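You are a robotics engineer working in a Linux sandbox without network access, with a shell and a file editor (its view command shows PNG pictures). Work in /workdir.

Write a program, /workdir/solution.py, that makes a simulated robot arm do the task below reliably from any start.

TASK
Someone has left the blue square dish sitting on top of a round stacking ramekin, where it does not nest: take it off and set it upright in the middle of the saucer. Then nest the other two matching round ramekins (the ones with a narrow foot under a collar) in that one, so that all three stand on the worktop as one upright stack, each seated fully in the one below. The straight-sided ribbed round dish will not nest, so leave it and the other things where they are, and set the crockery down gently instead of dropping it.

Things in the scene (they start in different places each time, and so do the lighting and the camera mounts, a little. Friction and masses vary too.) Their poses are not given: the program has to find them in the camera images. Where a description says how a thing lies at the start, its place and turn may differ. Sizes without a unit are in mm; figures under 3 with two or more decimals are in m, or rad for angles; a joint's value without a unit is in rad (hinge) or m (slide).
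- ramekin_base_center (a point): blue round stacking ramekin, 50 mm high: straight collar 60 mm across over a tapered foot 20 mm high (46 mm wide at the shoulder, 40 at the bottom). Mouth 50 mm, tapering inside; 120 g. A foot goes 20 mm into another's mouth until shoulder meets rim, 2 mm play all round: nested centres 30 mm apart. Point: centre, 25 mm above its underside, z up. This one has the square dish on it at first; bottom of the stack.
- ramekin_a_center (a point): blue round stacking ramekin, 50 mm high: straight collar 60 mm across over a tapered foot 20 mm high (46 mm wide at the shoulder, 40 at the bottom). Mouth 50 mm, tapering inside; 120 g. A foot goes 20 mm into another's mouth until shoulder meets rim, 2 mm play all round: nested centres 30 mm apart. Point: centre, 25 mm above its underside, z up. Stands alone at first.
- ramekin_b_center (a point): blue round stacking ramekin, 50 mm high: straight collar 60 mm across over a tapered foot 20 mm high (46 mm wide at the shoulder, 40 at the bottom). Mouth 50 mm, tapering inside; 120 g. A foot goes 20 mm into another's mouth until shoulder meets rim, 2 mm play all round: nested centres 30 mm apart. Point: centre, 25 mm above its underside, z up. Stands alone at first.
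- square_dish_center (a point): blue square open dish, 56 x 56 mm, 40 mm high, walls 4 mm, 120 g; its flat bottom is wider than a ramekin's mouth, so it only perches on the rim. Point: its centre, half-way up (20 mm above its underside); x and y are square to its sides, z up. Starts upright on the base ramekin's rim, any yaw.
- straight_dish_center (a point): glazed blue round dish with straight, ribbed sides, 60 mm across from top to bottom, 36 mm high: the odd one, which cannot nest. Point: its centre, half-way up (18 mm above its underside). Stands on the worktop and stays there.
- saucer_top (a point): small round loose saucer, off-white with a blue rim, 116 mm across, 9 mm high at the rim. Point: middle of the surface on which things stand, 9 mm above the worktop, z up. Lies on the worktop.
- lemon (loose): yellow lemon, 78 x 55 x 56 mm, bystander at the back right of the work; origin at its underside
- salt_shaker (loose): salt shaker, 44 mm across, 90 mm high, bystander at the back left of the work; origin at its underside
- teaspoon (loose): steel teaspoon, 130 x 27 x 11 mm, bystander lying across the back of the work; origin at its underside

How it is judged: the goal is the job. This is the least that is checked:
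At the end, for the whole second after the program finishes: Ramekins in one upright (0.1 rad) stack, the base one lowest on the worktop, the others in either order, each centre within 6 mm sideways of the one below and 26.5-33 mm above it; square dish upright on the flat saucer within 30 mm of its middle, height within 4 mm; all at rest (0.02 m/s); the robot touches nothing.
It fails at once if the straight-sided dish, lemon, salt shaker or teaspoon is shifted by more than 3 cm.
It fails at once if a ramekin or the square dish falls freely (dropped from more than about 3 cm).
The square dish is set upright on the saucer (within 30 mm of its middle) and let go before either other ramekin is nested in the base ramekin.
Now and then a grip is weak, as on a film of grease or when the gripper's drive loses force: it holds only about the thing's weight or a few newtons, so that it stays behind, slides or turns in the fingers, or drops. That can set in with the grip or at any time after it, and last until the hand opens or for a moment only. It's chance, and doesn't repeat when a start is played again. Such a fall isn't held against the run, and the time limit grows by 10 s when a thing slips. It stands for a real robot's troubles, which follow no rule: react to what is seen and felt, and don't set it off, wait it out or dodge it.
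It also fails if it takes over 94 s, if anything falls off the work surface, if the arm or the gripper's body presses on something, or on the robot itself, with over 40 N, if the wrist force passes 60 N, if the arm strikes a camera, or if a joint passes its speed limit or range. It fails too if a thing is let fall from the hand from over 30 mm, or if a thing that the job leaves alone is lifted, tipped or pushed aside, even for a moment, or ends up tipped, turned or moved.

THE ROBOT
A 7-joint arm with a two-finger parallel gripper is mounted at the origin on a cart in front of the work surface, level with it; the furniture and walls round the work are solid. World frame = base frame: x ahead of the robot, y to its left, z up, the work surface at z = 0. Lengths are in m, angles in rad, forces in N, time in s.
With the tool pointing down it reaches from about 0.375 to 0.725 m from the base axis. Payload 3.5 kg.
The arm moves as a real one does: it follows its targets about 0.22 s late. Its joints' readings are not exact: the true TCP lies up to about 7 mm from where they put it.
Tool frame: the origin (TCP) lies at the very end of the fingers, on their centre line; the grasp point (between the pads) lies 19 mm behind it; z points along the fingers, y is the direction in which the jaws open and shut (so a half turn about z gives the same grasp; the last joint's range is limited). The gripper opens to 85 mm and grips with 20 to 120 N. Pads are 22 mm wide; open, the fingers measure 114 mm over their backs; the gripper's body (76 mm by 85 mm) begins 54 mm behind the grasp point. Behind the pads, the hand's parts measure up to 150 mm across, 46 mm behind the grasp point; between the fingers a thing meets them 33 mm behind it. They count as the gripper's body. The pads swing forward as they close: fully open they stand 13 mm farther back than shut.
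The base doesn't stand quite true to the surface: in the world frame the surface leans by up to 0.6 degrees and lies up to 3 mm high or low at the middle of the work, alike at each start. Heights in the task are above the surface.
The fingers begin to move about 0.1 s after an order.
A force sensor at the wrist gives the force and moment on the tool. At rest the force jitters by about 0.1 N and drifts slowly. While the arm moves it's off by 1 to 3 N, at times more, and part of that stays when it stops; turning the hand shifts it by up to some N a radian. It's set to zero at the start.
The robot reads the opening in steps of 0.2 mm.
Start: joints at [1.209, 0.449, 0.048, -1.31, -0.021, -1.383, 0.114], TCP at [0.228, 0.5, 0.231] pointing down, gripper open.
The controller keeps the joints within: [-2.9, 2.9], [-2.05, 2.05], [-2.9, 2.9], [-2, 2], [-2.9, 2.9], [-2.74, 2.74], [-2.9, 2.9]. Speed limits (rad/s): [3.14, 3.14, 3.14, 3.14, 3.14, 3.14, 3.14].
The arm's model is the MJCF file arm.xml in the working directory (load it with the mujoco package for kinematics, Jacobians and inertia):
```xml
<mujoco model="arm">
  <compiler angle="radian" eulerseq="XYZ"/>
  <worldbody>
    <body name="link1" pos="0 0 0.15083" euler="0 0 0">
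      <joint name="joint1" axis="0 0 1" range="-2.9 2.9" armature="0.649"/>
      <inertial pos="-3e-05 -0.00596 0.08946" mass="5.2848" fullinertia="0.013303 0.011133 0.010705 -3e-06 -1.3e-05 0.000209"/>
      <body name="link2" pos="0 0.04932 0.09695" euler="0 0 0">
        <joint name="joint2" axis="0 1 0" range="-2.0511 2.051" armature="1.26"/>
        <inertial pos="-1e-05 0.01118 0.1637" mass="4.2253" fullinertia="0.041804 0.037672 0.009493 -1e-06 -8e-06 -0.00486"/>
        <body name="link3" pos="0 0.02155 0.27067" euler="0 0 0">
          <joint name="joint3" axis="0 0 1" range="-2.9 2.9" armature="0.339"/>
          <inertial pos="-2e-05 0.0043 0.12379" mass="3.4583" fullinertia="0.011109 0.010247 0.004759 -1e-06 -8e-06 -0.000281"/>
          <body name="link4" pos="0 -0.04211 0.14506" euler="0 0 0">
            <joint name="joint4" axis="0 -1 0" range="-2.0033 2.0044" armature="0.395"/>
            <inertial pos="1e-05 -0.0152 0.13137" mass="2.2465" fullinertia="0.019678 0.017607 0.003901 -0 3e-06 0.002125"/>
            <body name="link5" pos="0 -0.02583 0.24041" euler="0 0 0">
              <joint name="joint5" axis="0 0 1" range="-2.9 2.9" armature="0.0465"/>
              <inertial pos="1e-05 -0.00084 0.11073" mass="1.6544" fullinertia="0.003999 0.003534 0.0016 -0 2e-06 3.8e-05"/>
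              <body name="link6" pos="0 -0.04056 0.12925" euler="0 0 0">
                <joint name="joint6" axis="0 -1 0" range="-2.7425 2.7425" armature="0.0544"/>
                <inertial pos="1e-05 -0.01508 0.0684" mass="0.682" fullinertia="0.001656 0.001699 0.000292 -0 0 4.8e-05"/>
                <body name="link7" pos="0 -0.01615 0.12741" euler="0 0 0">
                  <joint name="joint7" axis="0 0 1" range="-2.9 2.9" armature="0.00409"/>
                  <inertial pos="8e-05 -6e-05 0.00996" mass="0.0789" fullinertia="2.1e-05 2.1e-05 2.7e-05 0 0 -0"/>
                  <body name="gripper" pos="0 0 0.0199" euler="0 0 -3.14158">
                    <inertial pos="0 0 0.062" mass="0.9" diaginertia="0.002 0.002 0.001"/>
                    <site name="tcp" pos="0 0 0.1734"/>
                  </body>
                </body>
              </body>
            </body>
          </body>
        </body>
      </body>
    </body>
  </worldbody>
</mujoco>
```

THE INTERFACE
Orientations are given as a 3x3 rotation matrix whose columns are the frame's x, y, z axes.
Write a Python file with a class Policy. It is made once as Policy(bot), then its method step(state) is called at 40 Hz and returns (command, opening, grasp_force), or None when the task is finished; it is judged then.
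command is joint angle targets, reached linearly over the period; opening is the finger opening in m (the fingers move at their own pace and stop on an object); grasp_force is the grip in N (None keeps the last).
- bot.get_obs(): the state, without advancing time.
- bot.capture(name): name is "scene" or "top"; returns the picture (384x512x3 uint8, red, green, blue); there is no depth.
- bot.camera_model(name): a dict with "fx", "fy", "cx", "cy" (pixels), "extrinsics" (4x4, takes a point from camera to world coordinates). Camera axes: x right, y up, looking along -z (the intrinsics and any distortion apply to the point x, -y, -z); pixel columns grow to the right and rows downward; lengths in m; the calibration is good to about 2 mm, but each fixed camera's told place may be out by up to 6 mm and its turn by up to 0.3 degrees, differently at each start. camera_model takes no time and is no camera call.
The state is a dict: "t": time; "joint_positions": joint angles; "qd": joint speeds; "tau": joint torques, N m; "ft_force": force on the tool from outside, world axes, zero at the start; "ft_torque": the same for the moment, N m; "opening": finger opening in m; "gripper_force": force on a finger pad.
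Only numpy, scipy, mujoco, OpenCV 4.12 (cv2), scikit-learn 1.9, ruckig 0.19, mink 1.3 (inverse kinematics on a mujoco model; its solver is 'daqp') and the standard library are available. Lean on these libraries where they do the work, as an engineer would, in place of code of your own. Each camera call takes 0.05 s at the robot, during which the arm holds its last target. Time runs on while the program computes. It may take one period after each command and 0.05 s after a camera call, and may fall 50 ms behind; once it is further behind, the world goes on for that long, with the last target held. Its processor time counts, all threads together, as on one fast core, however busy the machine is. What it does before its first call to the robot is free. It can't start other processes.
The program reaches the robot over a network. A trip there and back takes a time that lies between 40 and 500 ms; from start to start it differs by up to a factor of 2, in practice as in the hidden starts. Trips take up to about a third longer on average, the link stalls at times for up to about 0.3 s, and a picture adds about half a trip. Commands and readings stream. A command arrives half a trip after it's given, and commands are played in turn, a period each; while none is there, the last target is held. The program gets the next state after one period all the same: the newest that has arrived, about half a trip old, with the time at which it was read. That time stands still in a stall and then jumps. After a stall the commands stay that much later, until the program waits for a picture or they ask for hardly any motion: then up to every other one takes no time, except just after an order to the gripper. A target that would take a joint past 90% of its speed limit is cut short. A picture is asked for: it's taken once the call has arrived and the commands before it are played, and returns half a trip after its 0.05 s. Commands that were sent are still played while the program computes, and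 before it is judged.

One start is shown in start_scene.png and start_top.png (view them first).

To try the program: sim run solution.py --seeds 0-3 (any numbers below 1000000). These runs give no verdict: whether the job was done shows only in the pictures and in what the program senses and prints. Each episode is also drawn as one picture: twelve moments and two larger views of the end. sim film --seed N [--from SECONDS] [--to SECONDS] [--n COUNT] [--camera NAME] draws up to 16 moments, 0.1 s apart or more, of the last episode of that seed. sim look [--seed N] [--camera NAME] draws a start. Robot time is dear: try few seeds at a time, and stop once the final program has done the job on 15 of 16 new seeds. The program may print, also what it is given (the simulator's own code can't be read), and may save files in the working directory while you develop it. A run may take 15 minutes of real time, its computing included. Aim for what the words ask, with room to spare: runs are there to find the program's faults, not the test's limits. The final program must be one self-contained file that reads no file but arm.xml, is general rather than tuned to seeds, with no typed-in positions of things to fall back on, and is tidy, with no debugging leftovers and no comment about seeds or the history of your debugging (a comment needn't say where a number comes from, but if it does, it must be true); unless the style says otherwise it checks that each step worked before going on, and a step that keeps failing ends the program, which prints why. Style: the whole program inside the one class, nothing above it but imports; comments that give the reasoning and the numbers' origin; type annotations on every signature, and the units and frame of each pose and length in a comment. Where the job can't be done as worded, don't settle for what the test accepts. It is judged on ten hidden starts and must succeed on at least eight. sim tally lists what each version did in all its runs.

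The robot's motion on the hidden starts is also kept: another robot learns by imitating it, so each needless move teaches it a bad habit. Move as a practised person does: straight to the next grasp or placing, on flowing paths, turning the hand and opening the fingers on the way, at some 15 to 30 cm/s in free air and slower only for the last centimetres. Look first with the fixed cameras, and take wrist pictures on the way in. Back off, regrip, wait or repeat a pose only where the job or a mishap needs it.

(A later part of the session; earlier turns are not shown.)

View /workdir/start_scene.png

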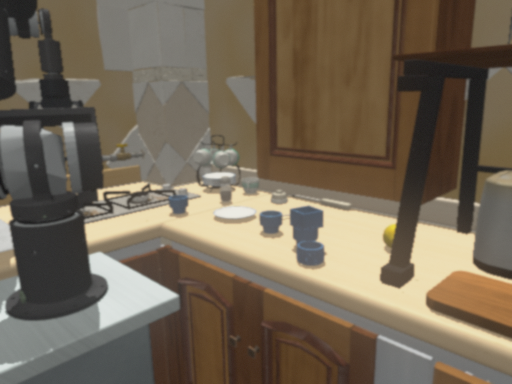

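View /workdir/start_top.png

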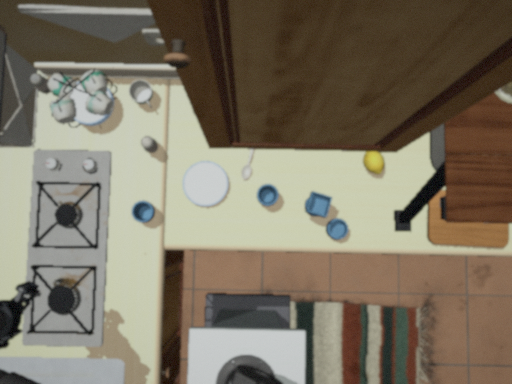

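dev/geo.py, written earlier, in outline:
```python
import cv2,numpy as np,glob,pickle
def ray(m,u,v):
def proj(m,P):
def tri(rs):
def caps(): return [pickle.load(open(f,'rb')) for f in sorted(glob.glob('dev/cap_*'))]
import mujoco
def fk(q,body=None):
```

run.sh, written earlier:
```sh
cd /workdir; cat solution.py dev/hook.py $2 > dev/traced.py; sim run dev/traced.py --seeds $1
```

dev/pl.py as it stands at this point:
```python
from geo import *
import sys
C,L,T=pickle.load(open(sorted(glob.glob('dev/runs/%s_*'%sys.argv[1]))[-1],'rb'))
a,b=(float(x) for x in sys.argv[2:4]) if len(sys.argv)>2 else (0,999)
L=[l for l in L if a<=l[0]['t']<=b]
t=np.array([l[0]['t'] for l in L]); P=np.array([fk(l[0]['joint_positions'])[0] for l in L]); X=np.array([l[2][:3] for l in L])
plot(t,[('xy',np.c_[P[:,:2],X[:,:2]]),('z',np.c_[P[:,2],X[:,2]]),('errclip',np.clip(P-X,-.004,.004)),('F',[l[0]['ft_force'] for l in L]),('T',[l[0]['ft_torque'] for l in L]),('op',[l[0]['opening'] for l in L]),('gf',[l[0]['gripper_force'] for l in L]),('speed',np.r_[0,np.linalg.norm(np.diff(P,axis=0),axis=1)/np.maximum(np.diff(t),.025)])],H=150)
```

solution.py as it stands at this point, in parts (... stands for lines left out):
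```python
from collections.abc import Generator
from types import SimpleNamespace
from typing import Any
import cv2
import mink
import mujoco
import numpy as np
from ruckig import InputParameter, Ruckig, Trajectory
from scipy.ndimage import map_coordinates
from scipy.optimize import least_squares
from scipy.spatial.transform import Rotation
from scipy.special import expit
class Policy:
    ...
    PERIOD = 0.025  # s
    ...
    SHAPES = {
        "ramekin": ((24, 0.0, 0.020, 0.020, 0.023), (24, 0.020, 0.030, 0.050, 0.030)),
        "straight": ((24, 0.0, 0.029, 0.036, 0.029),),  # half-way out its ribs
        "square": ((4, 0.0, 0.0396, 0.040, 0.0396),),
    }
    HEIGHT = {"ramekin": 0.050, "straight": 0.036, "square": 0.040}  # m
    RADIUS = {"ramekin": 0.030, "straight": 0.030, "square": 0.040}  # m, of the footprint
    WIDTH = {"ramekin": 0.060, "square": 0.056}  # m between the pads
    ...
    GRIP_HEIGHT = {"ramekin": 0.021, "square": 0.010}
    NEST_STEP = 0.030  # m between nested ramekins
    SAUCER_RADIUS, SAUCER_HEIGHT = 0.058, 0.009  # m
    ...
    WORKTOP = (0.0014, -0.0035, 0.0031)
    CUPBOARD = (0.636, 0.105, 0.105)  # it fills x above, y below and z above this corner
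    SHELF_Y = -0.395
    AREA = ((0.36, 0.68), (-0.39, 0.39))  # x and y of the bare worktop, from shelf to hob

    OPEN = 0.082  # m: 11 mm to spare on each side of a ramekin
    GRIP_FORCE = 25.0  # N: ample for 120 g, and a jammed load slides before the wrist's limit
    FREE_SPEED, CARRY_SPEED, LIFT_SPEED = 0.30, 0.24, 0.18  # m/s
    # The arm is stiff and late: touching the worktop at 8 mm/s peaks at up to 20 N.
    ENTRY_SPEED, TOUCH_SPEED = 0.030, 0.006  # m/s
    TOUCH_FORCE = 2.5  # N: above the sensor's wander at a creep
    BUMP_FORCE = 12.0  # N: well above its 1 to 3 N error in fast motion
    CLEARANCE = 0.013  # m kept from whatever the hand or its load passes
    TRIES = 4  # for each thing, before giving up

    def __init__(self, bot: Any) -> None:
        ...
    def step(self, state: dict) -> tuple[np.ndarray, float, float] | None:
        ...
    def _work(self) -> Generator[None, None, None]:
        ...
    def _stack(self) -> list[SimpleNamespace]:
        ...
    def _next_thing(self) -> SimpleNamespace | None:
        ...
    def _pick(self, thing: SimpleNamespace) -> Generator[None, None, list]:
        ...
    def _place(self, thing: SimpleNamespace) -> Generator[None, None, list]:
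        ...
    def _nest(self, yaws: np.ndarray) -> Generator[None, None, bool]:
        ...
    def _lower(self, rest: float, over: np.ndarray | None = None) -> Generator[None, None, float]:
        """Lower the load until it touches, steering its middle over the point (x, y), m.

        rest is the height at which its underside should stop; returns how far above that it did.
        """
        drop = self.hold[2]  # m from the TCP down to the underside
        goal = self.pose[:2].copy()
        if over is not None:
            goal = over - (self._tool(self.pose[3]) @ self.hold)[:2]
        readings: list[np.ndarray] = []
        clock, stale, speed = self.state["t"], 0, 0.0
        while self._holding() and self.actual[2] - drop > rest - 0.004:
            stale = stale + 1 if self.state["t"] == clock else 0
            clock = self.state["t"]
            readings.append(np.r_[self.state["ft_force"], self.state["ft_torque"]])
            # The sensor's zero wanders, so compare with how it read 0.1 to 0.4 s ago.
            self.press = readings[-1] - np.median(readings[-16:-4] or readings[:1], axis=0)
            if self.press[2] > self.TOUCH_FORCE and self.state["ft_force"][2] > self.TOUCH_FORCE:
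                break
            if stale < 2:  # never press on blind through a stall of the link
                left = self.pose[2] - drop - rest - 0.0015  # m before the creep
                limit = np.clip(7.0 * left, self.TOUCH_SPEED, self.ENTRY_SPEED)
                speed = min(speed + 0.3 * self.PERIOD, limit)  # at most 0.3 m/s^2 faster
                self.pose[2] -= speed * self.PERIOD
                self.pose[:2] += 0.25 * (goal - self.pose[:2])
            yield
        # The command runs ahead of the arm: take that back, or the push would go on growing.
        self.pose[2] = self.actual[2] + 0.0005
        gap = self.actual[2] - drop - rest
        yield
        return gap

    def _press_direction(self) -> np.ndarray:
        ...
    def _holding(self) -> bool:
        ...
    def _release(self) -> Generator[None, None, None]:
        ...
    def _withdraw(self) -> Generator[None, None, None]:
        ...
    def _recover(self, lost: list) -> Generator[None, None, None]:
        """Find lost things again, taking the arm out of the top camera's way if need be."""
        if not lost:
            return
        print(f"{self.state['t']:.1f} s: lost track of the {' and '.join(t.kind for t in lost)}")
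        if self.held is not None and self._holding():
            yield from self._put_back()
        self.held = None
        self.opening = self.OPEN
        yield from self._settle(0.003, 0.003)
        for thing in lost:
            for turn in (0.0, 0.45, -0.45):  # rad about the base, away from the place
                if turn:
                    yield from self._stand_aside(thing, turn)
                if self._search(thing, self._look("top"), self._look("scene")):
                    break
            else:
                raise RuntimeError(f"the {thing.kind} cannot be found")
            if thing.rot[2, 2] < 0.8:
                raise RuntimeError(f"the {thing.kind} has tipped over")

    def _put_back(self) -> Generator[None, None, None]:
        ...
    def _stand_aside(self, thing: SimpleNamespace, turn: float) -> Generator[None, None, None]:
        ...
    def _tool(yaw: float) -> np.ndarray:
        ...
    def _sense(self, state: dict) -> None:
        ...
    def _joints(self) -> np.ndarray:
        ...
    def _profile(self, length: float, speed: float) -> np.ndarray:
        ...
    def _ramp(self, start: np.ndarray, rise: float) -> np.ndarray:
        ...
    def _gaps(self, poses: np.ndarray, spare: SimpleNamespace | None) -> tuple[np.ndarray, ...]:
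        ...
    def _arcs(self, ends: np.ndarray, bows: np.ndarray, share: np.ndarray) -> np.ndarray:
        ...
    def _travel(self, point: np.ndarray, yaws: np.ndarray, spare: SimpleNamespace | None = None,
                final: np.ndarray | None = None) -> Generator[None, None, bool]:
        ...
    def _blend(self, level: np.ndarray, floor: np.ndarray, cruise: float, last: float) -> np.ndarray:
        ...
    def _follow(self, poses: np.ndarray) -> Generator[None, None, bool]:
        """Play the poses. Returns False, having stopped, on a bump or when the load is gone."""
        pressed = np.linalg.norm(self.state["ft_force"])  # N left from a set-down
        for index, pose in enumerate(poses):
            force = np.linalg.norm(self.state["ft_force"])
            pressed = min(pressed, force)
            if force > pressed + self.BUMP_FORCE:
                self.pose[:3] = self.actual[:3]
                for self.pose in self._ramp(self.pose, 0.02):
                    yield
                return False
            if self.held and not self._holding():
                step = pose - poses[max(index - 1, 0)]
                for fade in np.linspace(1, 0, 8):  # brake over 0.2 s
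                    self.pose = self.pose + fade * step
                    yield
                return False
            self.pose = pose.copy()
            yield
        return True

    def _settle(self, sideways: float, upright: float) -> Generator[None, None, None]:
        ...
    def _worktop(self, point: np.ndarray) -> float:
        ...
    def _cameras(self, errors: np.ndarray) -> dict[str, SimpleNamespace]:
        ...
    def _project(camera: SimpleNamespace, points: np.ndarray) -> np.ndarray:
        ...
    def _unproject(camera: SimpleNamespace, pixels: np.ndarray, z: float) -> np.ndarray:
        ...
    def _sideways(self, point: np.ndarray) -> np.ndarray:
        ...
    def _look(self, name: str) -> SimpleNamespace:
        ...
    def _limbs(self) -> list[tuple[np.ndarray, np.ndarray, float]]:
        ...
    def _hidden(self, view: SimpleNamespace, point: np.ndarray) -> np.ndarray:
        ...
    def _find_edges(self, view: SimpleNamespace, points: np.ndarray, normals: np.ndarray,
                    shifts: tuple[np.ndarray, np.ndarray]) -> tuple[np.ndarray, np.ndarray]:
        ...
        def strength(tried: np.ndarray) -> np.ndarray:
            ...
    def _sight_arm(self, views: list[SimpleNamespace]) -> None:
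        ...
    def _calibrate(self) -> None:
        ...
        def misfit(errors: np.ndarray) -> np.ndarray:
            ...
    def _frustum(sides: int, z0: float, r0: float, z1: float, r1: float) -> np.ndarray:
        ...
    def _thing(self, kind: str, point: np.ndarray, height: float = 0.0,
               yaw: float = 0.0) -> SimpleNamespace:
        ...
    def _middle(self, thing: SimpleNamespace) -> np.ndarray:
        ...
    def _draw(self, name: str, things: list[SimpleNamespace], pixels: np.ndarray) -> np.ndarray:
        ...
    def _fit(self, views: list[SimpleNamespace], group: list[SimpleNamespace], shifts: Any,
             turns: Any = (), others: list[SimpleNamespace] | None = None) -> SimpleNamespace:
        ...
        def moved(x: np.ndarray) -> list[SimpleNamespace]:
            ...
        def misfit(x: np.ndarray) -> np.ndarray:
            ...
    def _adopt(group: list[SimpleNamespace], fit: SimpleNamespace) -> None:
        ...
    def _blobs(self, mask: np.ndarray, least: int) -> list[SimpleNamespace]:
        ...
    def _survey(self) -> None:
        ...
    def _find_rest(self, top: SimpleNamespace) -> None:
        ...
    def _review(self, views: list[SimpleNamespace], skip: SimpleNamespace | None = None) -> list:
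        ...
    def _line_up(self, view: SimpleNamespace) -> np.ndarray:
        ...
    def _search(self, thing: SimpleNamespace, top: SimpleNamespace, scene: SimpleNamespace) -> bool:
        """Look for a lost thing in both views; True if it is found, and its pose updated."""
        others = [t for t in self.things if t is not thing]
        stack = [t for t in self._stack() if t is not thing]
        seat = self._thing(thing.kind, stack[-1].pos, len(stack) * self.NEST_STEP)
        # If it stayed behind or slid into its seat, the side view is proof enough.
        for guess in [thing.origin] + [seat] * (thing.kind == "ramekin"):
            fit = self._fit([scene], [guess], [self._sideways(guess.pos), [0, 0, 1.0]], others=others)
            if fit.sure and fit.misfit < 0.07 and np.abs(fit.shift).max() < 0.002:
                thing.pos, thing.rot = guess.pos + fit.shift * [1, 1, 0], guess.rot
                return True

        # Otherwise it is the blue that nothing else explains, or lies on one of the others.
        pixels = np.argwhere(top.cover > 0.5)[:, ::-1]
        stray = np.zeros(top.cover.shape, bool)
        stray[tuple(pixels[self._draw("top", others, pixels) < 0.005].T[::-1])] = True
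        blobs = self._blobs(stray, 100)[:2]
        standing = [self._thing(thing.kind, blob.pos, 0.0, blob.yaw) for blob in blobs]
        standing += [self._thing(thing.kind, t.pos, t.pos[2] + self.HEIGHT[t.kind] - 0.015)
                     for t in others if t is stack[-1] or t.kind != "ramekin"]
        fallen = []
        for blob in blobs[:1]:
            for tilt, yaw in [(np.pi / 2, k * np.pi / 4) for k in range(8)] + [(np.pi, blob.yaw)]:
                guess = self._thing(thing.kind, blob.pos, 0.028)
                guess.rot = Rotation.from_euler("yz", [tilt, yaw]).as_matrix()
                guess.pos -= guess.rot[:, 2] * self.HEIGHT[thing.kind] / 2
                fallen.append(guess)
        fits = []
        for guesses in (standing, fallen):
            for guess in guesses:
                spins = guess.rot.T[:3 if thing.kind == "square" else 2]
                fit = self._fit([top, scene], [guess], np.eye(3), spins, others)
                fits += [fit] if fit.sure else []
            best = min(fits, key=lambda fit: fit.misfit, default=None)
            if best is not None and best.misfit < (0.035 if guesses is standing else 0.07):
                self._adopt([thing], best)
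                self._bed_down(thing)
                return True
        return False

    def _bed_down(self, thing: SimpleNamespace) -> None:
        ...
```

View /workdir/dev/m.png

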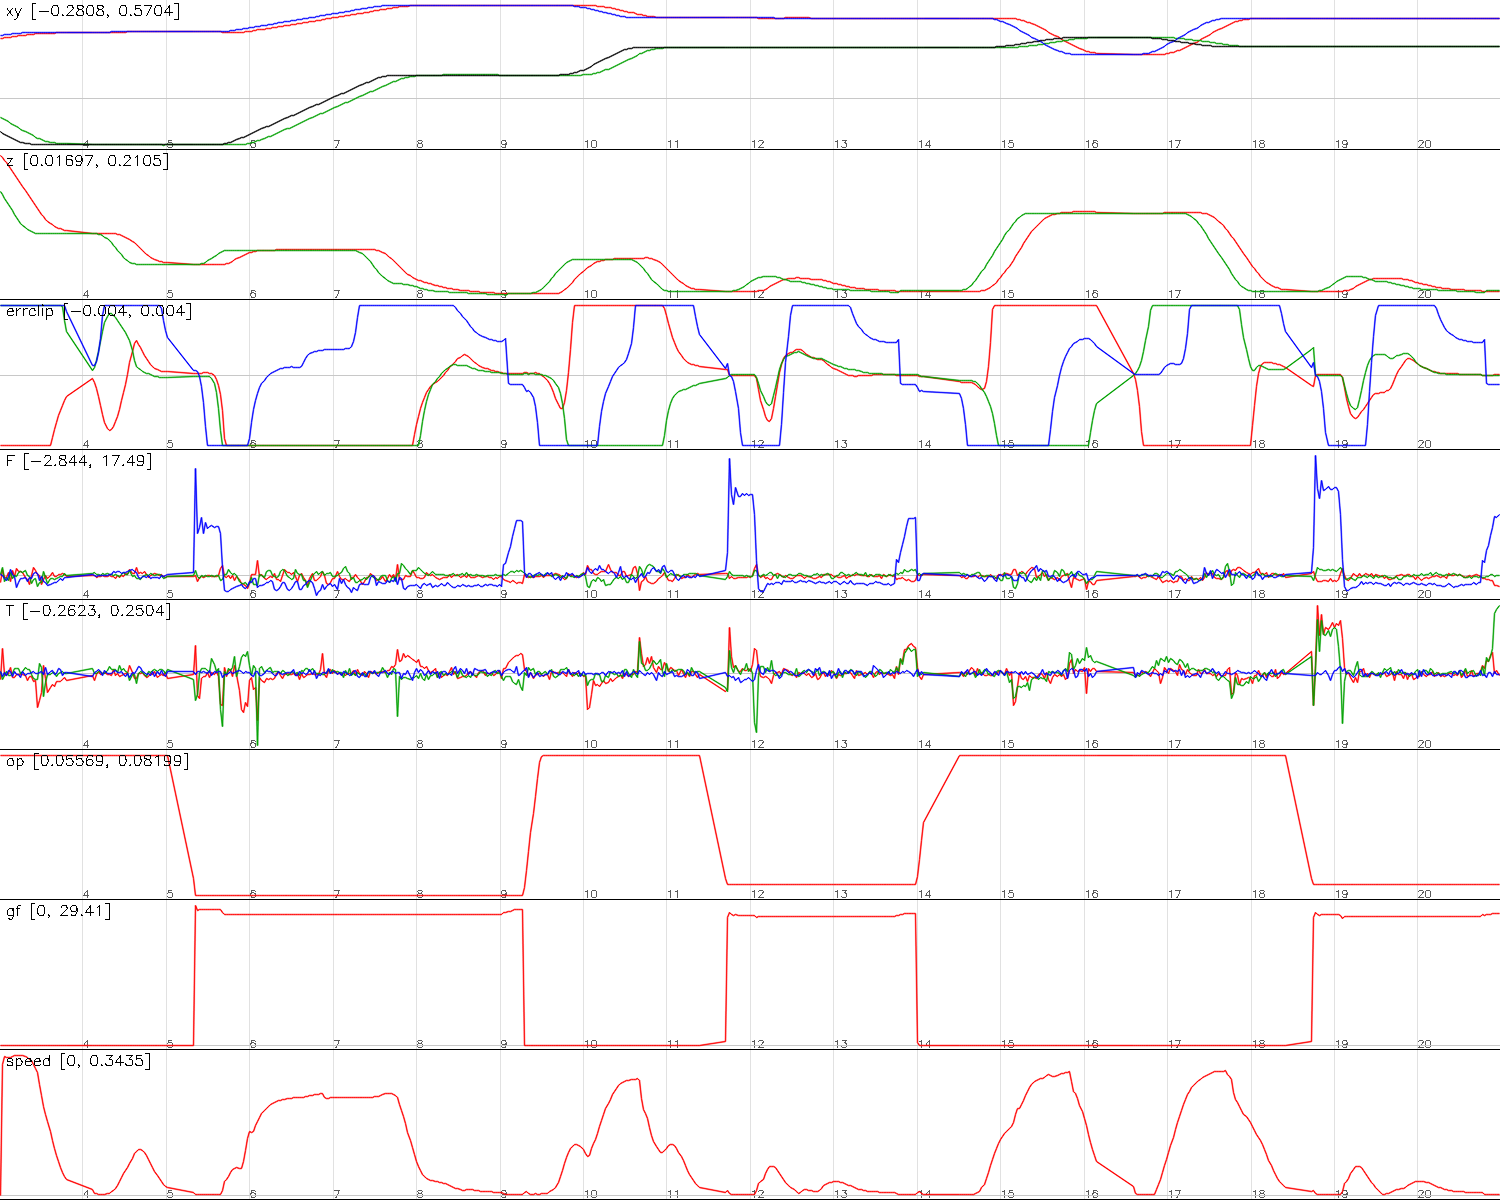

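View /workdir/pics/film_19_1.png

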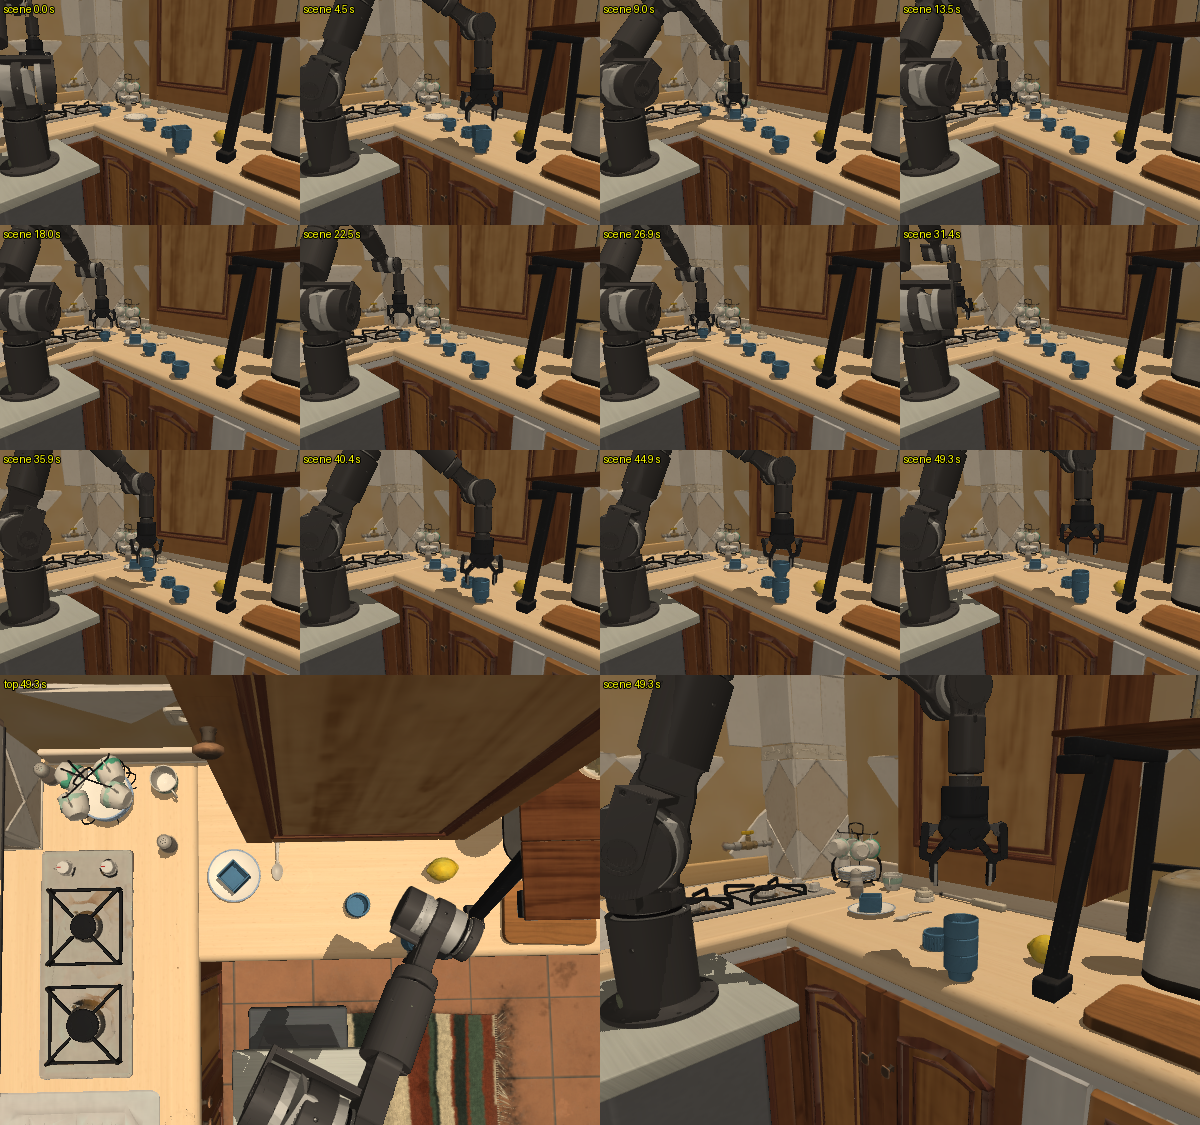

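```bash
cd /workdir; cat > dev/vw.py <<'E'
from geo import *
import sys; sys.path.insert(0,'.')
from solution import Policy
C,L,T=pickle.load(open(sorted(glob.glob('dev/runs/%s_*'%sys.argv[1]))[-1],'rb'))
cam=sys.argv[2]; ts=[float(x) for x in sys.argv[3:]]
cs=[c for c in C[2:] if c['name']==cam]
if ts: cs=[min(cs,key=lambda c:abs(c['obs']['t']-t)) for t in ts]
ims=[]; k=6
for c in cs:
    P,R=fk(c['obs']['joint_positions']); K=c['cams'][cam]; u=Policy._project(K,P+[0,0,.04]).round().astype(int); x0,y0=u[0]-33,u[1]-55
    im=cv2.resize(np.pad(c['im'],((60,60),(60,60),(0,0)))[y0+60:y0+170,x0+60:x0+126,::-1],None,fx=k,fy=k,interpolation=cv2.INTER_CUBIC); im=(255*(im/255.)**.7).astype(np.uint8)
    f=lambda P:((Policy._project(K,P)-[x0,y0]+.5)*k-.5).round().astype(np.int32)
    for kind,pos,rot in c['things']:
        for pc in Policy.SHAPES[kind]: cv2.polylines(im,[cv2.convexHull(f(pos+Policy._frustum(*pc)@rot.T))],True,(0,0,255))
    w=c['obs']['opening']/2
    for s in(-1,1): cv2.polylines(im,[f(P+np.array([[0,s*w,0],[0,s*w,-.04]])@R.T),f(P+np.array([[0,s*.0375,-.13],[0,s*.0375,-.175]])@R.T)],False,(0,255,0))
    cv2.putText(im,'%.1f'%c['obs']['t'],(5,20),0,.7,(255,255,255)); ims.append(im)
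while len(ims)%4: ims.append(ims[0]*0)
cv2.imwrite('dev/m.png',np.vstack([np.hstack(ims[i:i+4]) for i in range(0,len(ims),4)]))
E
python dev/vw.py 404638 scene 4.1 5.3 11.7 14.4 33.7 37.1 42.9 44.9
```

View /workdir/dev/m.png

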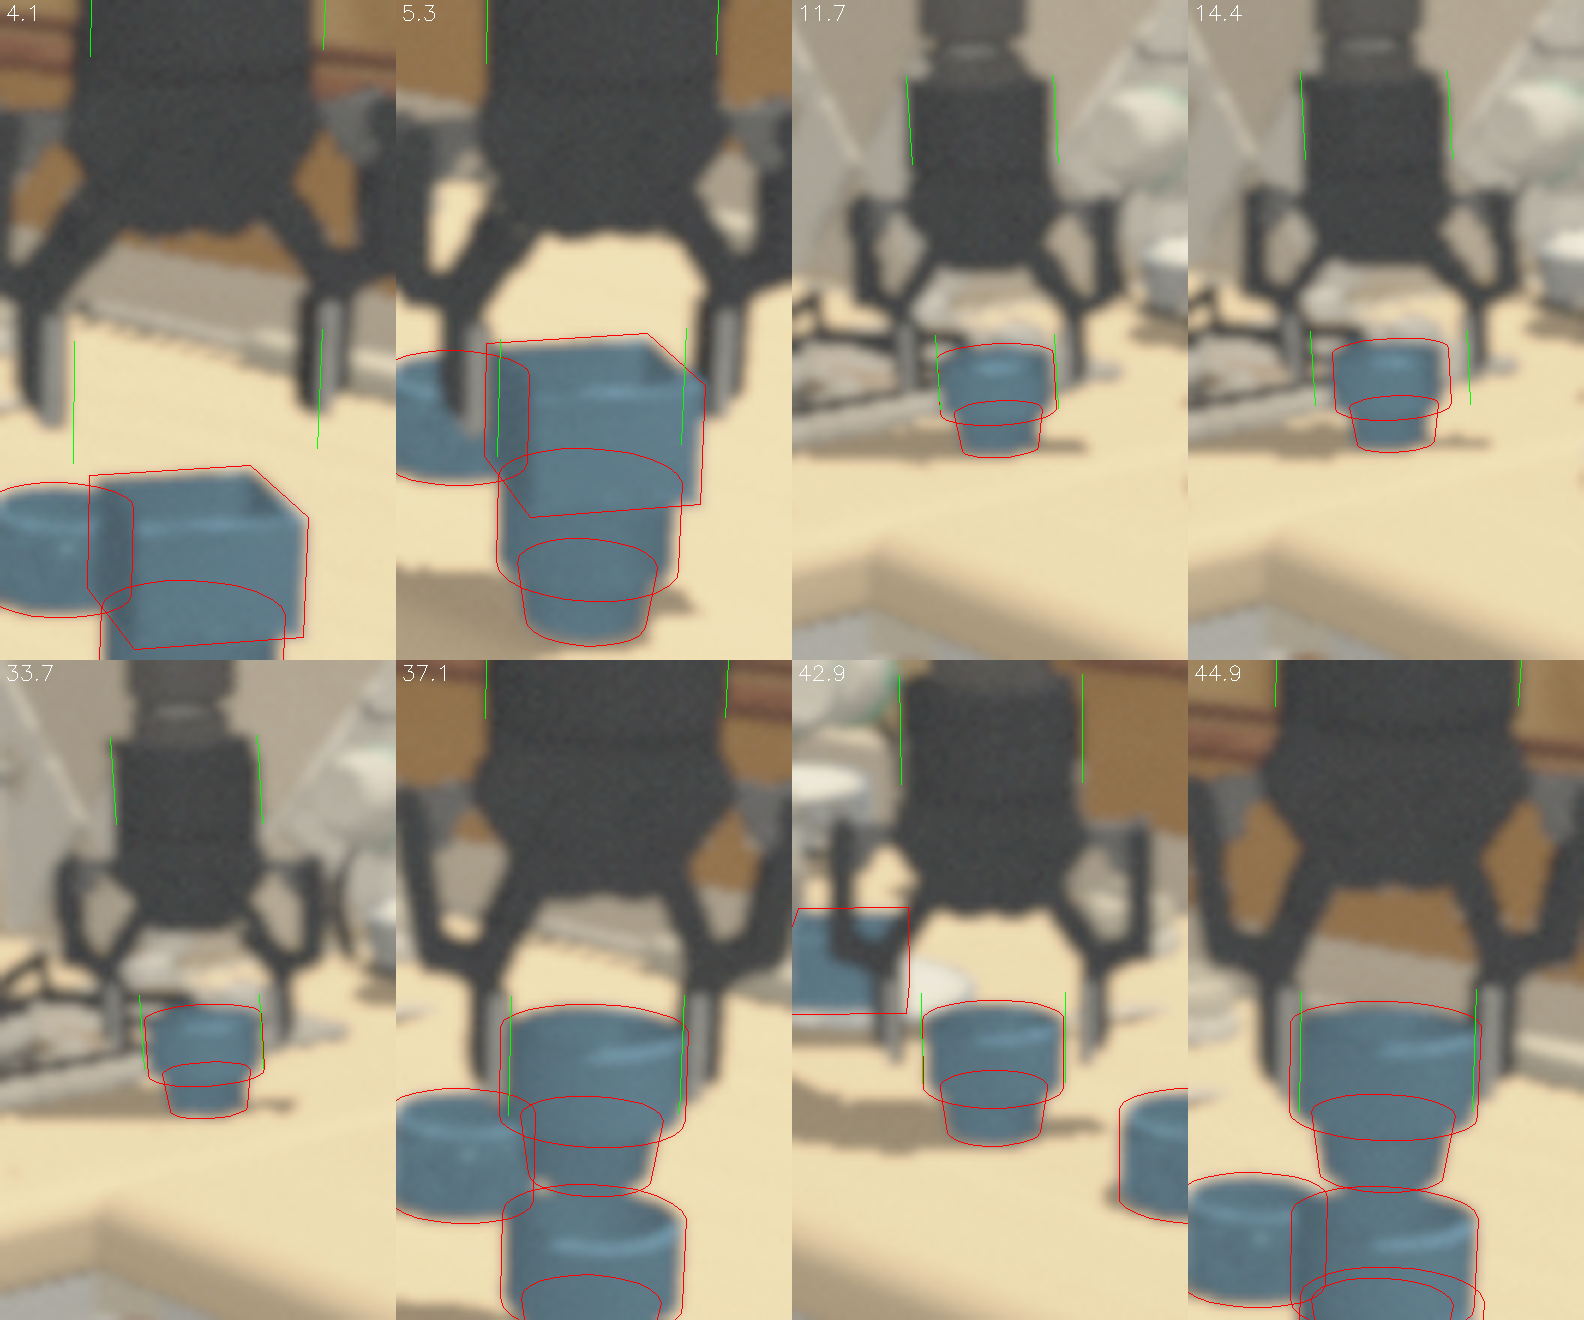

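```bash
cd /workdir; python - <<'E'
s=open('solution.py').read()
def rep(a,b,new):
    global s
    i=s.index(a); j=s.index(b,i) if b else len(s); s=s[:i]+new+s[j:]
rep('        pressed = np.linalg','                self.pose[:3] = self.actual','''        for index, pose in enumerate(poses):
            # Closing pads swing forward and press the thing down; that ends as the hand rises.
            force = self.state["ft_force"] * [1, 1, self.pose[2] < self.actual[2] - 0.003]
            if np.linalg.norm(force) > self.BUMP_FORCE:
''')
s=s.replace("ENTRY_SPEED, TOUCH_SPEED = 0.030, 0.006","ENTRY_SPEED, TOUCH_SPEED = 0.035, 0.008").replace("rest - 0.0015  # m before","rest - 0.0005  # m before")
s=s.replace('''            yield from self._put_back()
        self.held = None
''','''            lost = [t for t in lost if t is not self.held]
            yield from self._put_back()
        self.held = None
''')
s=s.replace("np.abs(fit.shift).max() < 0.002:","np.linalg.norm(fit.shift * [1, 1, 2]) < 0.005:")
open('solution.py','w').write(s)
E
sh dev/run.sh 3-8
```

```text
seed 3: ran (22.17 s, 0.12 s of it while the program computed)
  peaks (forces smoothed over 0.04 s; joint_speed as a share of its limit): {'wrist_N': 12.91, 'joint_speed': 0.23}
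  printed:
    3.3 sight 2 [ 2.4 -3.3  0. ] at [476.4 -33.  103.3] yaw -24
    4.5 sight 2 [ 0.2 -0.1  0. ] at [479.2 -36.3  60. ] yaw -24
    6.8 lower gap -0.3 [ 0.3 -0.6  4. ] [-0.9  0.4] hold [-0.1  0.  10.3]
    9.2 sight 2 [-0.5  0.   0. ] at [ 422.9 -289.1   20.4] yaw -24
    9.2   fit ['top'] ['ram']  [0.3 0.8 0. ] mis 0.016 grip 9.1
    9.2   fit ['scene'] ['squ']  [-1.7  2.2 -2.1] mis 0.013 grip 0.2
    11.2   fit ['scene'] ['ram'] HELD [-0.4  0.4 -1. ] mis 0.035 grip 4.7
    11.2   fit ['scene'] ['ram']  [-0.1  0.1  0. ] mis 0.026 grip 12.6
    12.7 lower gap 0.4 [-0.4  0.4  4.5] [ 0.6 -0.8] hold [ 0.2 -0.5 21.4]
    15.7 sight 2 [0.3 0.2 0. ] at [416.5 297.9  22.3] yaw -24
    15.7   fit ['top'] ['ram', 'ram']  [-1.3 -1.5  0. ] mis 0.015 grip 9.4
    15.7   fit ['scene'] ['squ']  [-0.1  0.1  1.8] mis 0.042 grip 14.2
    15.7   fit ['scene'] ['ram']  [ 0.  -0.  -2.2] mis 0.025 grip 6.5
    18.1   fit ['scene'] ['ram'] HELD [-1.6  1.5  1.6] mis 0.038 grip 4.5
    18.1   fit ['scene'] ['ram', 'ram']  [-0.1  0.1  0. ] mis 0.024 grip 20.2
    19.6 lower gap -0.0 [-1.3  0.4  4.4] [-0.9 -0.4] hold [ 1.4 -2.  21.6]
    20.8   fit ['scene'] ['squ']  [-0.1  0.1  1.8] mis 0.040 grip 14.2
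    20.8   fit ['scene'] ['ram']  [ 0.  -0.   5.7] mis 0.027 grip 0.8
    20.8   fit ['scene'] ['ram']  [ 0.4 -0.4 -1.5] mis 0.028 grip 6.8
    Done at 20.8 s
    id 406223
seed 4: ran (22.33 s, 0.1 s of it while the program computed)
  peaks (forces smoothed over 0.04 s; joint_speed as a share of its limit): {'wrist_N': 12.2, 'joint_speed': 0.22}
  printed:
    3.6 sight 2 [ 6.7 -3.3  0. ] at [511.8 -85.9 102.9] yaw -57
    4.9 sight 2 [0.1 0.  0. ] at [518.8 -89.1  59.6] yaw -57
    8.0 lower gap 0.0 [-1.   0.3  4.5] [ 1.  -0.2] hold [-0.1  0.  10.4]
    10.5 sight 2 [0.1 0.4 0. ] at [575.7 141.8  21.2] yaw -67
    10.5   fit ['top'] ['ram']  [-1.3 -1.2  0. ] mis 0.016 grip 9.3
    10.5   fit ['scene'] ['squ']  [-2.4  1.7 -0.5] mis 0.023 grip 6.0
    12.4   fit ['scene'] ['ram'] HELD [-0.9  1.   0.2] mis 0.030 grip 5.0
    12.4   fit ['scene'] ['ram']  [-0.3  0.4  0. ] mis 0.030 grip 13.5
    13.9 lower gap 0.6 [-0.1  0.6  4.2] [-0.9 -0.5] hold [-0.3 -1.2 21.4]
    16.4 sight 2 [-0.   0.2  0. ] at [462.   58.7  21.3] yaw -67
    16.4   fit ['top'] ['ram', 'ram']  [1.4 0.9 0. ] mis 0.014 grip 9.8
    16.4   fit ['scene'] ['squ']  [-1.5  1.  -0.2] mis 0.030 grip 3.7
    16.4   fit ['scene'] ['ram']  [-0.1  0.1 -1.1] mis 0.030 grip 6.8
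    18.2   fit ['scene'] ['ram'] HELD [-0.5  0.5  0.2] mis 0.025 grip 5.3
    18.2   fit ['scene'] ['ram', 'ram']  [-0.3  0.4  0. ] mis 0.023 grip 21.0
    19.8 lower gap 0.1 [-1.  -1.2  4.8] [-0.2 -1. ] hold [-0.6 -0.7 21.5]
    21.0   fit ['scene'] ['squ']  [-3.2  2.2 -0.4] mis 0.037 grip 6.1
    21.0   fit ['scene'] ['ram']  [-0.2  0.2 -1. ] mis 0.029 grip 7.1
    21.0   fit ['scene'] ['ram']  [-0.3  0.4  2.8] mis 0.039 grip 0.1
    Done at 21.0 s
    id 406820
seed 5: ran (25.14 s, 0.12 s of it while the program computed)
  peaks (forces smoothed over 0.04 s; joint_speed as a share of its limit): {'wrist_N': 22.77, 'joint_speed': 0.22}
  printed:
    2.4 sight 2 [4.  0.1 0. ] at [390.3 289.6 104.5] yaw -31
    3.6 sight 2 [0.2 0.3 0. ] at [394.3 289.9  61.2] yaw -31
    6.5 lower gap -0.6 [-0.4 -0.6  8.3] [-1.   0.1] hold [ 0.   0.  10.3]
    9.2 sight 2 [-0.6 -0.8  0. ] at [ 553.3 -146.5   20.4] yaw -41
    9.2   fit ['top'] ['ram']  [0.5 2.5 0. ] mis 0.014 grip 9.2
    9.2   fit ['scene'] ['squ']  [-0.5  0.4  0.8] mis 0.035 grip 9.9
    12.1   fit ['scene'] ['ram'] HELD [-1.9  1.1 -2.5] mis 0.060 grip 3.9
    12.1   fit ['scene'] ['ram']  [ 0.4 -0.3  0. ] mis 0.050 grip 8.8
    13.6 lower gap 0.6 [-0.4 -0.   4.6] [ 0.8 -0.6] hold [-3.4 -2.1 21.6]
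    17.6 sight 2 [-0.  -0.2  0. ] at [ 515.2 -284.3   20.1] yaw -61
    17.6   fit ['top'] ['ram', 'ram']  [-1.1 -0.7  0. ] mis 0.022 grip 9.5
    17.6   fit ['scene'] ['squ']  [-0.5  0.4  1. ] mis 0.025 grip 9.8
    17.6   fit ['scene'] ['ram']  [ 0.4 -0.3 -3.7] mis 0.023 grip 4.6
    21.0   fit ['scene'] ['ram'] HELD [-2.2  1.2 -2.7] mis 0.250 grip 3.7
    21.0   fit ['scene'] ['ram', 'ram']  [ 0.5 -0.3  0. ] mis 0.047 grip 13.9
    22.5 lower gap 0.3 [-0.5 -0.7  4.9] [0.8 0.6] hold [-0.3  0.  21.6]
    23.8   fit ['scene'] ['squ']  [-0.3  0.3  1.4] mis 0.033 grip 9.8
    23.8   fit ['scene'] ['ram']  [-2.4  1.4 -3.8] mis 0.027 grip 4.9
    23.8   fit ['scene'] ['ram']  [-2.1  1.2  4.8] mis 0.035 grip 0.8
    Done at 23.8 s
    id 381317
seed 6: ran (34.72 s, 0.86 s of it while the program computed)
  peaks (forces smoothed over 0.04 s; joint_speed as a share of its limit): {'wrist_N': 13.52, 'joint_speed': 0.22}
  printed:
    2.4 sight 2 [ 3.6 -5.3  0. ] at [475.7 301.  104.7] yaw -27
    3.5 sight 2 [-0.1  0.4  0. ] at [479.2 295.9  61. ] yaw -27
    7.8 lower gap -0.4 [0.7 0.2 3.9] [-1.  -0.1] hold [ 0.1  0.  10.3]
    10.3 sight 2 [-0.8 -0.2  0. ] at [ 523.3 -105.9   20.6] yaw -27
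    10.3   fit ['top'] ['ram']  [ 0.7 -1.1  0. ] mis 0.010 grip 8.8
    10.3   fit ['scene'] ['squ']  [ 1.1 -1.8  4.5] mis 0.137 grip 25.9
    13.0   fit ['scene'] ['ram'] HELD [-1.1  0.7 -2.3] mis 0.029 grip 2.9
    13.0   fit ['scene'] ['ram']  [ 0.7 -0.5  0. ] mis 0.034 grip 5.5
    14.4 lower gap 0.6 [-0.4  0.1  4.2] [ 0.4 -0.9] hold [-1.   0.  21.4]
    16.7 sight 2 [-0.1  0.1  0. ] at [454.3 185.9  21.8] yaw -27
    16.7   fit ['top'] ['ram', 'ram']  [-1.9 -0.9  0. ] mis 0.006 grip 0.0
    16.7   fit ['scene'] ['squ']  [ 1.2 -1.9  4.5] mis 0.136 grip 25.9
    16.7   fit ['scene'] ['ram']  [-1.6  1.1  0. ] mis 0.206 grip 0.0
    16.8 s: lost track of the ramekin
    17.0   fit ['scene'] ['ram']  [-0.  0.  0.] mis 0.914 grip 12.9
    17.0   fit ['scene'] ['ram']  [-0.6  0.4  0. ] mis 0.593 grip 0.0
    17.0   fit ['top', 'scene'] ['ram']  [-1.6 -0.9 -0.2] mis 0.605 grip 0.0
    17.0   fit ['top', 'scene'] ['ram']  [  5.    1.7 -29.9] mis 0.161 grip 2.9
    17.0   fit ['top', 'scene'] ['ram']  [  1.2   0.9 -38. ] mis 0.025 grip 0.3
    19.1   fit ['scene'] ['ram']  [-0.  0.  0.] mis 0.914 grip 12.9
    19.1   fit ['scene'] ['ram']  [-1.2  0.8 -2. ] mis 0.013 grip 3.9
    21.3 sight 2 [0.  0.1 0. ] at [454.5 185.7  21.9] yaw -27
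    21.3   fit ['top'] ['ram', 'ram']  [-1.9 -1.1  0. ] mis 0.005 grip 0.0
    21.3   fit ['scene'] ['squ']  [ 1.2 -1.9  4.5] mis 0.141 grip 25.9
    21.3   fit ['scene'] ['ram']  [-0.4  0.3  0. ] mis 0.221 grip 0.0
    21.4 s: lost track of the ramekin
    21.6   fit ['scene'] ['ram']  [-0.   0.1  0. ] mis 0.914 grip 12.9
    21.6   fit ['scene'] ['ram']  [-0.8  0.5  0. ] mis 0.586 grip 0.0
    21.6   fit ['top', 'scene'] ['ram']  [-1.9 -0.9 -0.3] mis 0.601 grip 0.0
    21.6   fit ['top', 'scene'] ['ram']  [  5.2   1.7 -30. ] mis 0.174 grip 2.9
    21.6   fit ['top', 'scene'] ['ram']  [  1.2   0.9 -38. ] mis 0.024 grip 0.3
    23.8   fit ['scene'] ['ram']  [-0.   0.1  0. ] mis 0.914 grip 12.9
    23.8   fit ['scene'] ['ram']  [-1.2  0.8 -2. ] mis 0.013 grip 3.9
    26.0 sight 2 [-0.1  0.   0. ] at [454.3 186.2  21.8] yaw -27
    26.0   fit ['top'] ['ram', 'ram']  [-1.3 -0.7  0. ] mis 0.004 grip 0.0
    26.0   fit ['scene'] ['squ']  [ 1.2 -1.9  4.5] mis 0.132 grip 25.9
    26.0   fit ['scene'] ['ram']  [-0.4  0.2  0. ] mis 0.214 grip 0.0
    26.1 s: lost track of the ramekin
    26.3   fit ['scene'] ['ram']  [-0.1  0.1  0. ] mis 0.914 grip 12.9
    26.3   fit ['scene'] ['ram']  [-0.7  0.5  0. ] mis 0.558 grip 0.0
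    26.3   fit ['top', 'scene'] ['ram']  [-1.7 -0.9 -0.1] mis 0.572 grip 0.0
    26.3   fit ['top', 'scene'] ['ram']  [  5.1   1.6 -29.9] mis 0.175 grip 2.9
    26.3   fit ['top', 'scene'] ['ram']  [  1.1   0.9 -37.9] mis 0.024 grip 0.3
    28.4   fit ['scene'] ['ram']  [-0.1  0.1  0. ] mis 0.914 grip 12.9
    28.4   fit ['scene'] ['ram']  [-1.2  0.8 -2. ] mis 0.013 grip 3.9
    30.6 sight 2 [-0.  0.  0.] at [454.3 186.   21.8] yaw -27
    30.6   fit ['top'] ['ram', 'ram']  [-1.3 -0.7  0. ] mis 0.004 grip 0.0
    30.6   fit ['scene'] ['squ']  [ 1.4 -2.2  4.7] mis 0.152 grip 25.9
    30.6   fit ['scene'] ['ram']  [-0.4  0.3  0. ] mis 0.203 grip 0.0
    30.7 s: lost track of the square and ramekin
    30.9   fit ['scene'] ['squ']  [-1.8  1.2  0.5] mis 0.334 grip 0.0
    30.9   fit ['top', 'scene'] ['squ']  [ 1.2 -1.  10.7] mis 0.080 grip 10.1
    30.9   fit ['top', 'scene'] ['squ']  [ -2.3 -11.7   3.8] mis 0.035 grip 0.0
    30.9   fit ['top', 'scene'] ['squ']  [  0.6   0.2 -23.3] mis 0.134 grip 6.0
    30.9   fit ['top', 'scene'] ['squ']  [ 1.5 -3.1  3. ] mis 0.098 grip 8.1
    30.9   fit ['top', 'scene'] ['squ']  [ 2.3 -2.   1.6] mis 0.117 grip 9.3
    30.9   fit ['top', 'scene'] ['squ']  [ 3.4 -4.3  2.7] mis 0.151 grip 7.9
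    30.9   fit ['top', 'scene'] ['squ']  [ 1.8 -3.3  2.7] mis 0.113 grip 8.4
    30.9   fit ['top', 'scene'] ['squ']  [ 1.5 -3.1  3. ] mis 0.098 grip 8.1
    30.9   fit ['top', 'scene'] ['squ']  [ 2.3 -2.   1.6] mis 0.117 grip 9.3
    30.9   fit ['top', 'scene'] ['squ']  [ 3.4 -4.3  2.7] mis 0.151 grip 7.9
    30.9   fit ['top', 'scene'] ['squ']  [ 1.8 -3.3  2.7] mis 0.113 grip 8.4
    30.9   fit ['top', 'scene'] ['squ']  [ 1.2 -1.   2.7] mis 0.079 grip 10.1
    33.1   fit ['scene'] ['squ']  [ -1.2   0.8 -13.6] mis 0.026 grip 0.1
    33.1   fit ['top', 'scene'] ['squ']  [ 0.8 -0.5 10.5] mis 0.055 grip 10.1
    33.1   fit ['top', 'scene'] ['squ']  [ -0.1  -0.5 -33.6] mis 0.040 grip 0.1
    33.1   fit ['top', 'scene'] ['squ']  [  8.5   9.8 -19. ] mis 0.054 grip 0.0
    33.1   fit ['top', 'scene'] ['squ']  [ 0.6 -1.9  3. ] mis 0.081 grip 8.6
    33.1   fit ['top', 'scene'] ['squ']  [ 1.7 -1.   0.9] mis 0.106 grip 9.4
    33.1   fit ['top', 'scene'] ['squ']  [ 2.3 -2.4  2.3] mis 0.139 grip 9.0
    33.1   fit ['top', 'scene'] ['squ']  [ 0.8 -2.2  2.6] mis 0.094 grip 9.0
    33.1   fit ['top', 'scene'] ['squ']  [ 0.6 -1.9  3. ] mis 0.081 grip 8.6
    33.1   fit ['top', 'scene'] ['squ']  [ 1.7 -1.   0.9] mis 0.106 grip 9.4
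    33.1   fit ['top', 'scene'] ['squ']  [ 2.3 -2.4  2.3] mis 0.139 grip 9.0
    33.1   fit ['top', 'scene'] ['squ']  [ 0.8 -2.2  2.6] mis 0.094 grip 9.0
    33.1   fit ['top', 'scene'] ['squ']  [ 0.8 -0.5  2.5] mis 0.055 grip 10.1
    Stopped at 32.9 s: the square has tipped over
    id 389099
seed 7: ran (25.02 s, 0.11 s of it while the program computed)
  peaks (forces smoothed over 0.04 s; joint_speed as a share of its limit): {'wrist_N': 13.16, 'joint_speed': 0.29}
  printed:
    4.1 sight 2 [ 1.6 -4.   0. ] at [ 436.3 -249.9  102.5] yaw -13
    5.4 sight 2 [-0.5  0.7  0. ] at [ 437.5 -253.6   59.3] yaw -13
    7.7 lower gap -0.4 [0.1 0.2 4.2] [-1.  -0.2] hold [ 0.4  0.  10.4]
    10.3 sight 2 [0.3 0.2 0. ] at [464.2   2.9  21. ] yaw -13
    10.3   fit ['top'] ['ram']  [1.8 1.2 0. ] mis 0.007 grip 9.4
    10.3   fit ['scene'] ['squ']  [ 1.  -1.2  1. ] mis 0.021 grip 10.0
    12.3   fit ['scene'] ['ram'] HELD [-1.5  2.  -1.4] mis 0.018 grip 4.2
    12.3   fit ['scene'] ['ram']  [-0.7  1.   0. ] mis 0.014 grip 19.3
    13.1 lower gap 16.0 [-0.7  0.   3.4] [1.  0.1] hold [ 2.1 -1.9 21.4]
    13.3   fit ['scene'] ['ram'] HELD [-0.2  0.3 -0.2] mis 0.012 grip 1.4
    13.3   fit ['scene'] ['ram']  [-0.1  0.1  0. ] mis 0.009 grip 19.3
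    14.8 lower gap 0.4 [-0.2  0.3  4.3] [-1.  -0.1] hold [ 2.1 -1.9 21.4]
    18.2 sight 2 [-0.   0.1  0. ] at [561.4 132.1  21.1] yaw 7
    18.2   fit ['top'] ['ram', 'ram']  [ 2.  -1.9  0. ] mis 0.031 grip 10.2
    18.2   fit ['scene'] ['squ']  [ 2.  -2.4  1. ] mis 0.014 grip 6.5
    18.2   fit ['scene'] ['ram']  [-0.5  0.7 -1. ] mis 0.050 grip 5.2
    20.9   fit ['scene'] ['ram'] HELD [ 0.  -0.   0.2] mis 0.046 grip 7.3
    20.9   fit ['scene'] ['ram', 'ram']  [-1.9  2.5  0. ] mis 0.017 grip 25.2
    22.4 lower gap 0.3 [-0.3 -0.5  4.2] [-0.7 -0.7] hold [ 0.3  0.  21.5]
    23.7   fit ['scene'] ['squ']  [ 1.7 -2.1 -0.1] mis 0.022 grip 6.2
    23.7   fit ['scene'] ['ram']  [-1.3  1.7 -0.2] mis 0.065 grip 0.1
    23.7   fit ['scene'] ['ram']  [ 0.9 -1.2 -2. ] mis 0.027 grip 10.4
    Done at 23.7 s
    id 405950
seed 8: ran (15.13 s, 0.75 s of it while the program computed)
  peaks (forces smoothed over 0.04 s; joint_speed as a share of its limit): {'wrist_N': 13.29, 'joint_speed': 0.22}
  printed:
    2.2 sight 2 [ 0.6 -2.9  0. ] at [415.5 308.4 104.8] yaw -29
    3.4 sight 2 [-0.6  0.2  0. ] at [416.1 305.3  61.3] yaw -29
    7.1 lower gap -0.5 [ 0.5 -0.5  5.5] [-0.9 -0.4] hold [-0.4  0.  10.4]
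    9.6 sight 2 [-0.5 -0.2  0. ] at [ 440.1 -290.    20.3] yaw -29
    9.6   fit ['top'] ['ram']  [-0.2 -0.4  0. ] mis 0.014 grip 9.4
    9.6   fit ['scene'] ['squ']  [  7.7 -10.   19.5] mis 0.175 grip 0.9
    9.7 s: lost track of the square
    9.9   fit ['scene'] ['squ']  [ -4.    2.4 -42.9] mis 0.029 grip 0.3
    9.9   fit ['top', 'scene'] ['squ']  [ 1.1 -1.8 11.4] mis 0.058 grip 3.1
    9.9   fit ['top', 'scene'] ['squ']  [  1.1   2.7 -34.5] mis 0.063 grip 0.3
    9.9   fit ['top', 'scene'] ['squ']  [ 0.5 -0.8 -2.3] mis 0.232 grip 4.5
    9.9   fit ['top', 'scene'] ['squ']  [ 0.3 -1.5  4.5] mis 0.074 grip 2.5
    9.9   fit ['top', 'scene'] ['squ']  [ 1.2 -1.9  6.7] mis 0.049 grip 3.0
    9.9   fit ['top', 'scene'] ['squ']  [ 2.4 -1.5  5.5] mis 0.080 grip 3.0
    9.9   fit ['top', 'scene'] ['squ']  [ 0.2 -1.2  5.3] mis 0.090 grip 2.3
    9.9   fit ['top', 'scene'] ['squ']  [ 0.3 -1.5  4.5] mis 0.074 grip 2.5
    9.9   fit ['top', 'scene'] ['squ']  [ 1.2 -1.9  6.7] mis 0.049 grip 3.0
    9.9   fit ['top', 'scene'] ['squ']  [ 2.4 -1.5  5.5] mis 0.080 grip 3.0
    9.9   fit ['top', 'scene'] ['squ']  [ 0.2 -1.2  5.3] mis 0.090 grip 2.3
    9.9   fit ['top', 'scene'] ['squ']  [ 0.7 -1.8  4.4] mis 0.058 grip 3.0
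    10.6 sight 2 [-0.1 -0.   0. ] at [ 438.7 -289.3   19. ] yaw -29
    10.6   fit ['top'] ['ram']  [-0. -0.  0.] mis 0.014 grip 9.4
    10.6   fit ['scene'] ['squ']  [ 5.5 -7.1 16.9] mis 0.167 grip 0.6
    10.7 s: lost track of the square
    10.9   fit ['scene'] ['squ']  [ -4.1   2.5 -42.9] mis 0.029 grip 0.3
    10.9   fit ['top', 'scene'] ['squ']  [ 0.8 -1.7 11.5] mis 0.047 grip 2.9
    10.9   fit ['top', 'scene'] ['squ']  [  1.1   3.2 -35.4] mis 0.063 grip 0.3
    10.9   fit ['top', 'scene'] ['squ']  [ 0.5 -0.8 -2.3] mis 0.232 grip 4.5
    10.9   fit ['top', 'scene'] ['squ']  [-0.3 -1.3  5.6] mis 0.058 grip 2.4
    10.9   fit ['top', 'scene'] ['squ']  [ 0.9 -1.8  6.8] mis 0.041 grip 2.8
    10.9   fit ['top', 'scene'] ['squ']  [ 1.7 -1.2  7.2] mis 0.068 grip 2.8
    10.9   fit ['top', 'scene'] ['squ']  [-0.3 -1.   6.3] mis 0.070 grip 2.2
    10.9   fit ['top', 'scene'] ['squ']  [-0.3 -1.3  5.6] mis 0.058 grip 2.4
    10.9   fit ['top', 'scene'] ['squ']  [ 0.9 -1.8  6.8] mis 0.041 grip 2.8
    10.9   fit ['top', 'scene'] ['squ']  [ 1.7 -1.2  7.2] mis 0.068 grip 2.8
    10.9   fit ['top', 'scene'] ['squ']  [-0.3 -1.   6.3] mis 0.070 grip 2.2
    10.9   fit ['top', 'scene'] ['squ']  [ 0.5 -1.7  4.5] mis 0.048 grip 2.9
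    13.6   fit ['scene'] ['squ']  [ -3.8   2.3 -42.8] mis 0.028 grip 0.3
    13.6   fit ['top', 'scene'] ['squ']  [ 0.6 -1.2  9.8] mis 0.056 grip 8.3
    13.6   fit ['top', 'scene'] ['squ']  [ -7.7 -15.  -16.7] mis 0.036 grip 0.0
    13.6   fit ['top', 'scene'] ['squ']  [ 11.1  13.  -14.4] mis 0.057 grip 0.6
    13.6   fit ['top', 'scene'] ['squ']  [ 0.7 -2.3  1.7] mis 0.109 grip 7.2
    13.6   fit ['top', 'scene'] ['squ']  [ 0.9 -1.7  1.8] mis 0.076 grip 8.1
    13.6   fit ['top', 'scene'] ['squ']  [ 2.7 -2.2  0.8] mis 0.170 grip 7.0
    13.6   fit ['top', 'scene'] ['squ']  [ 1.1 -2.2  0.6] mis 0.132 grip 7.7
    13.6   fit ['top', 'scene'] ['squ']  [ 0.7 -2.3  1.7] mis 0.109 grip 7.2
    13.6   fit ['top', 'scene'] ['squ']  [ 0.9 -1.7  1.8] mis 0.076 grip 8.1
    13.6   fit ['top', 'scene'] ['squ']  [ 2.7 -2.2  0.8] mis 0.170 grip 7.0
    13.6   fit ['top', 'scene'] ['squ']  [ 1.1 -2.2  0.6] mis 0.132 grip 7.7
    13.6   fit ['top', 'scene'] ['squ']  [ 0.6 -1.2  1.8] mis 0.055 grip 8.3
    Stopped at 13.3 s: the square has tipped over
    id 380167
seed 3 drawn, picture: /workdir/pics/film_25_3.png
seed 4 drawn, picture: /workdir/pics/film_25_4.png
seed 5 drawn, picture: /workdir/pics/film_25_5.png
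seed 6 drawn, picture: /workdir/pics/film_25_6.png
seed 7 drawn, picture: /workdir/pics/film_25_7.png
seed 8 drawn, picture: /workdir/pics/film_25_8.png
6 run
```

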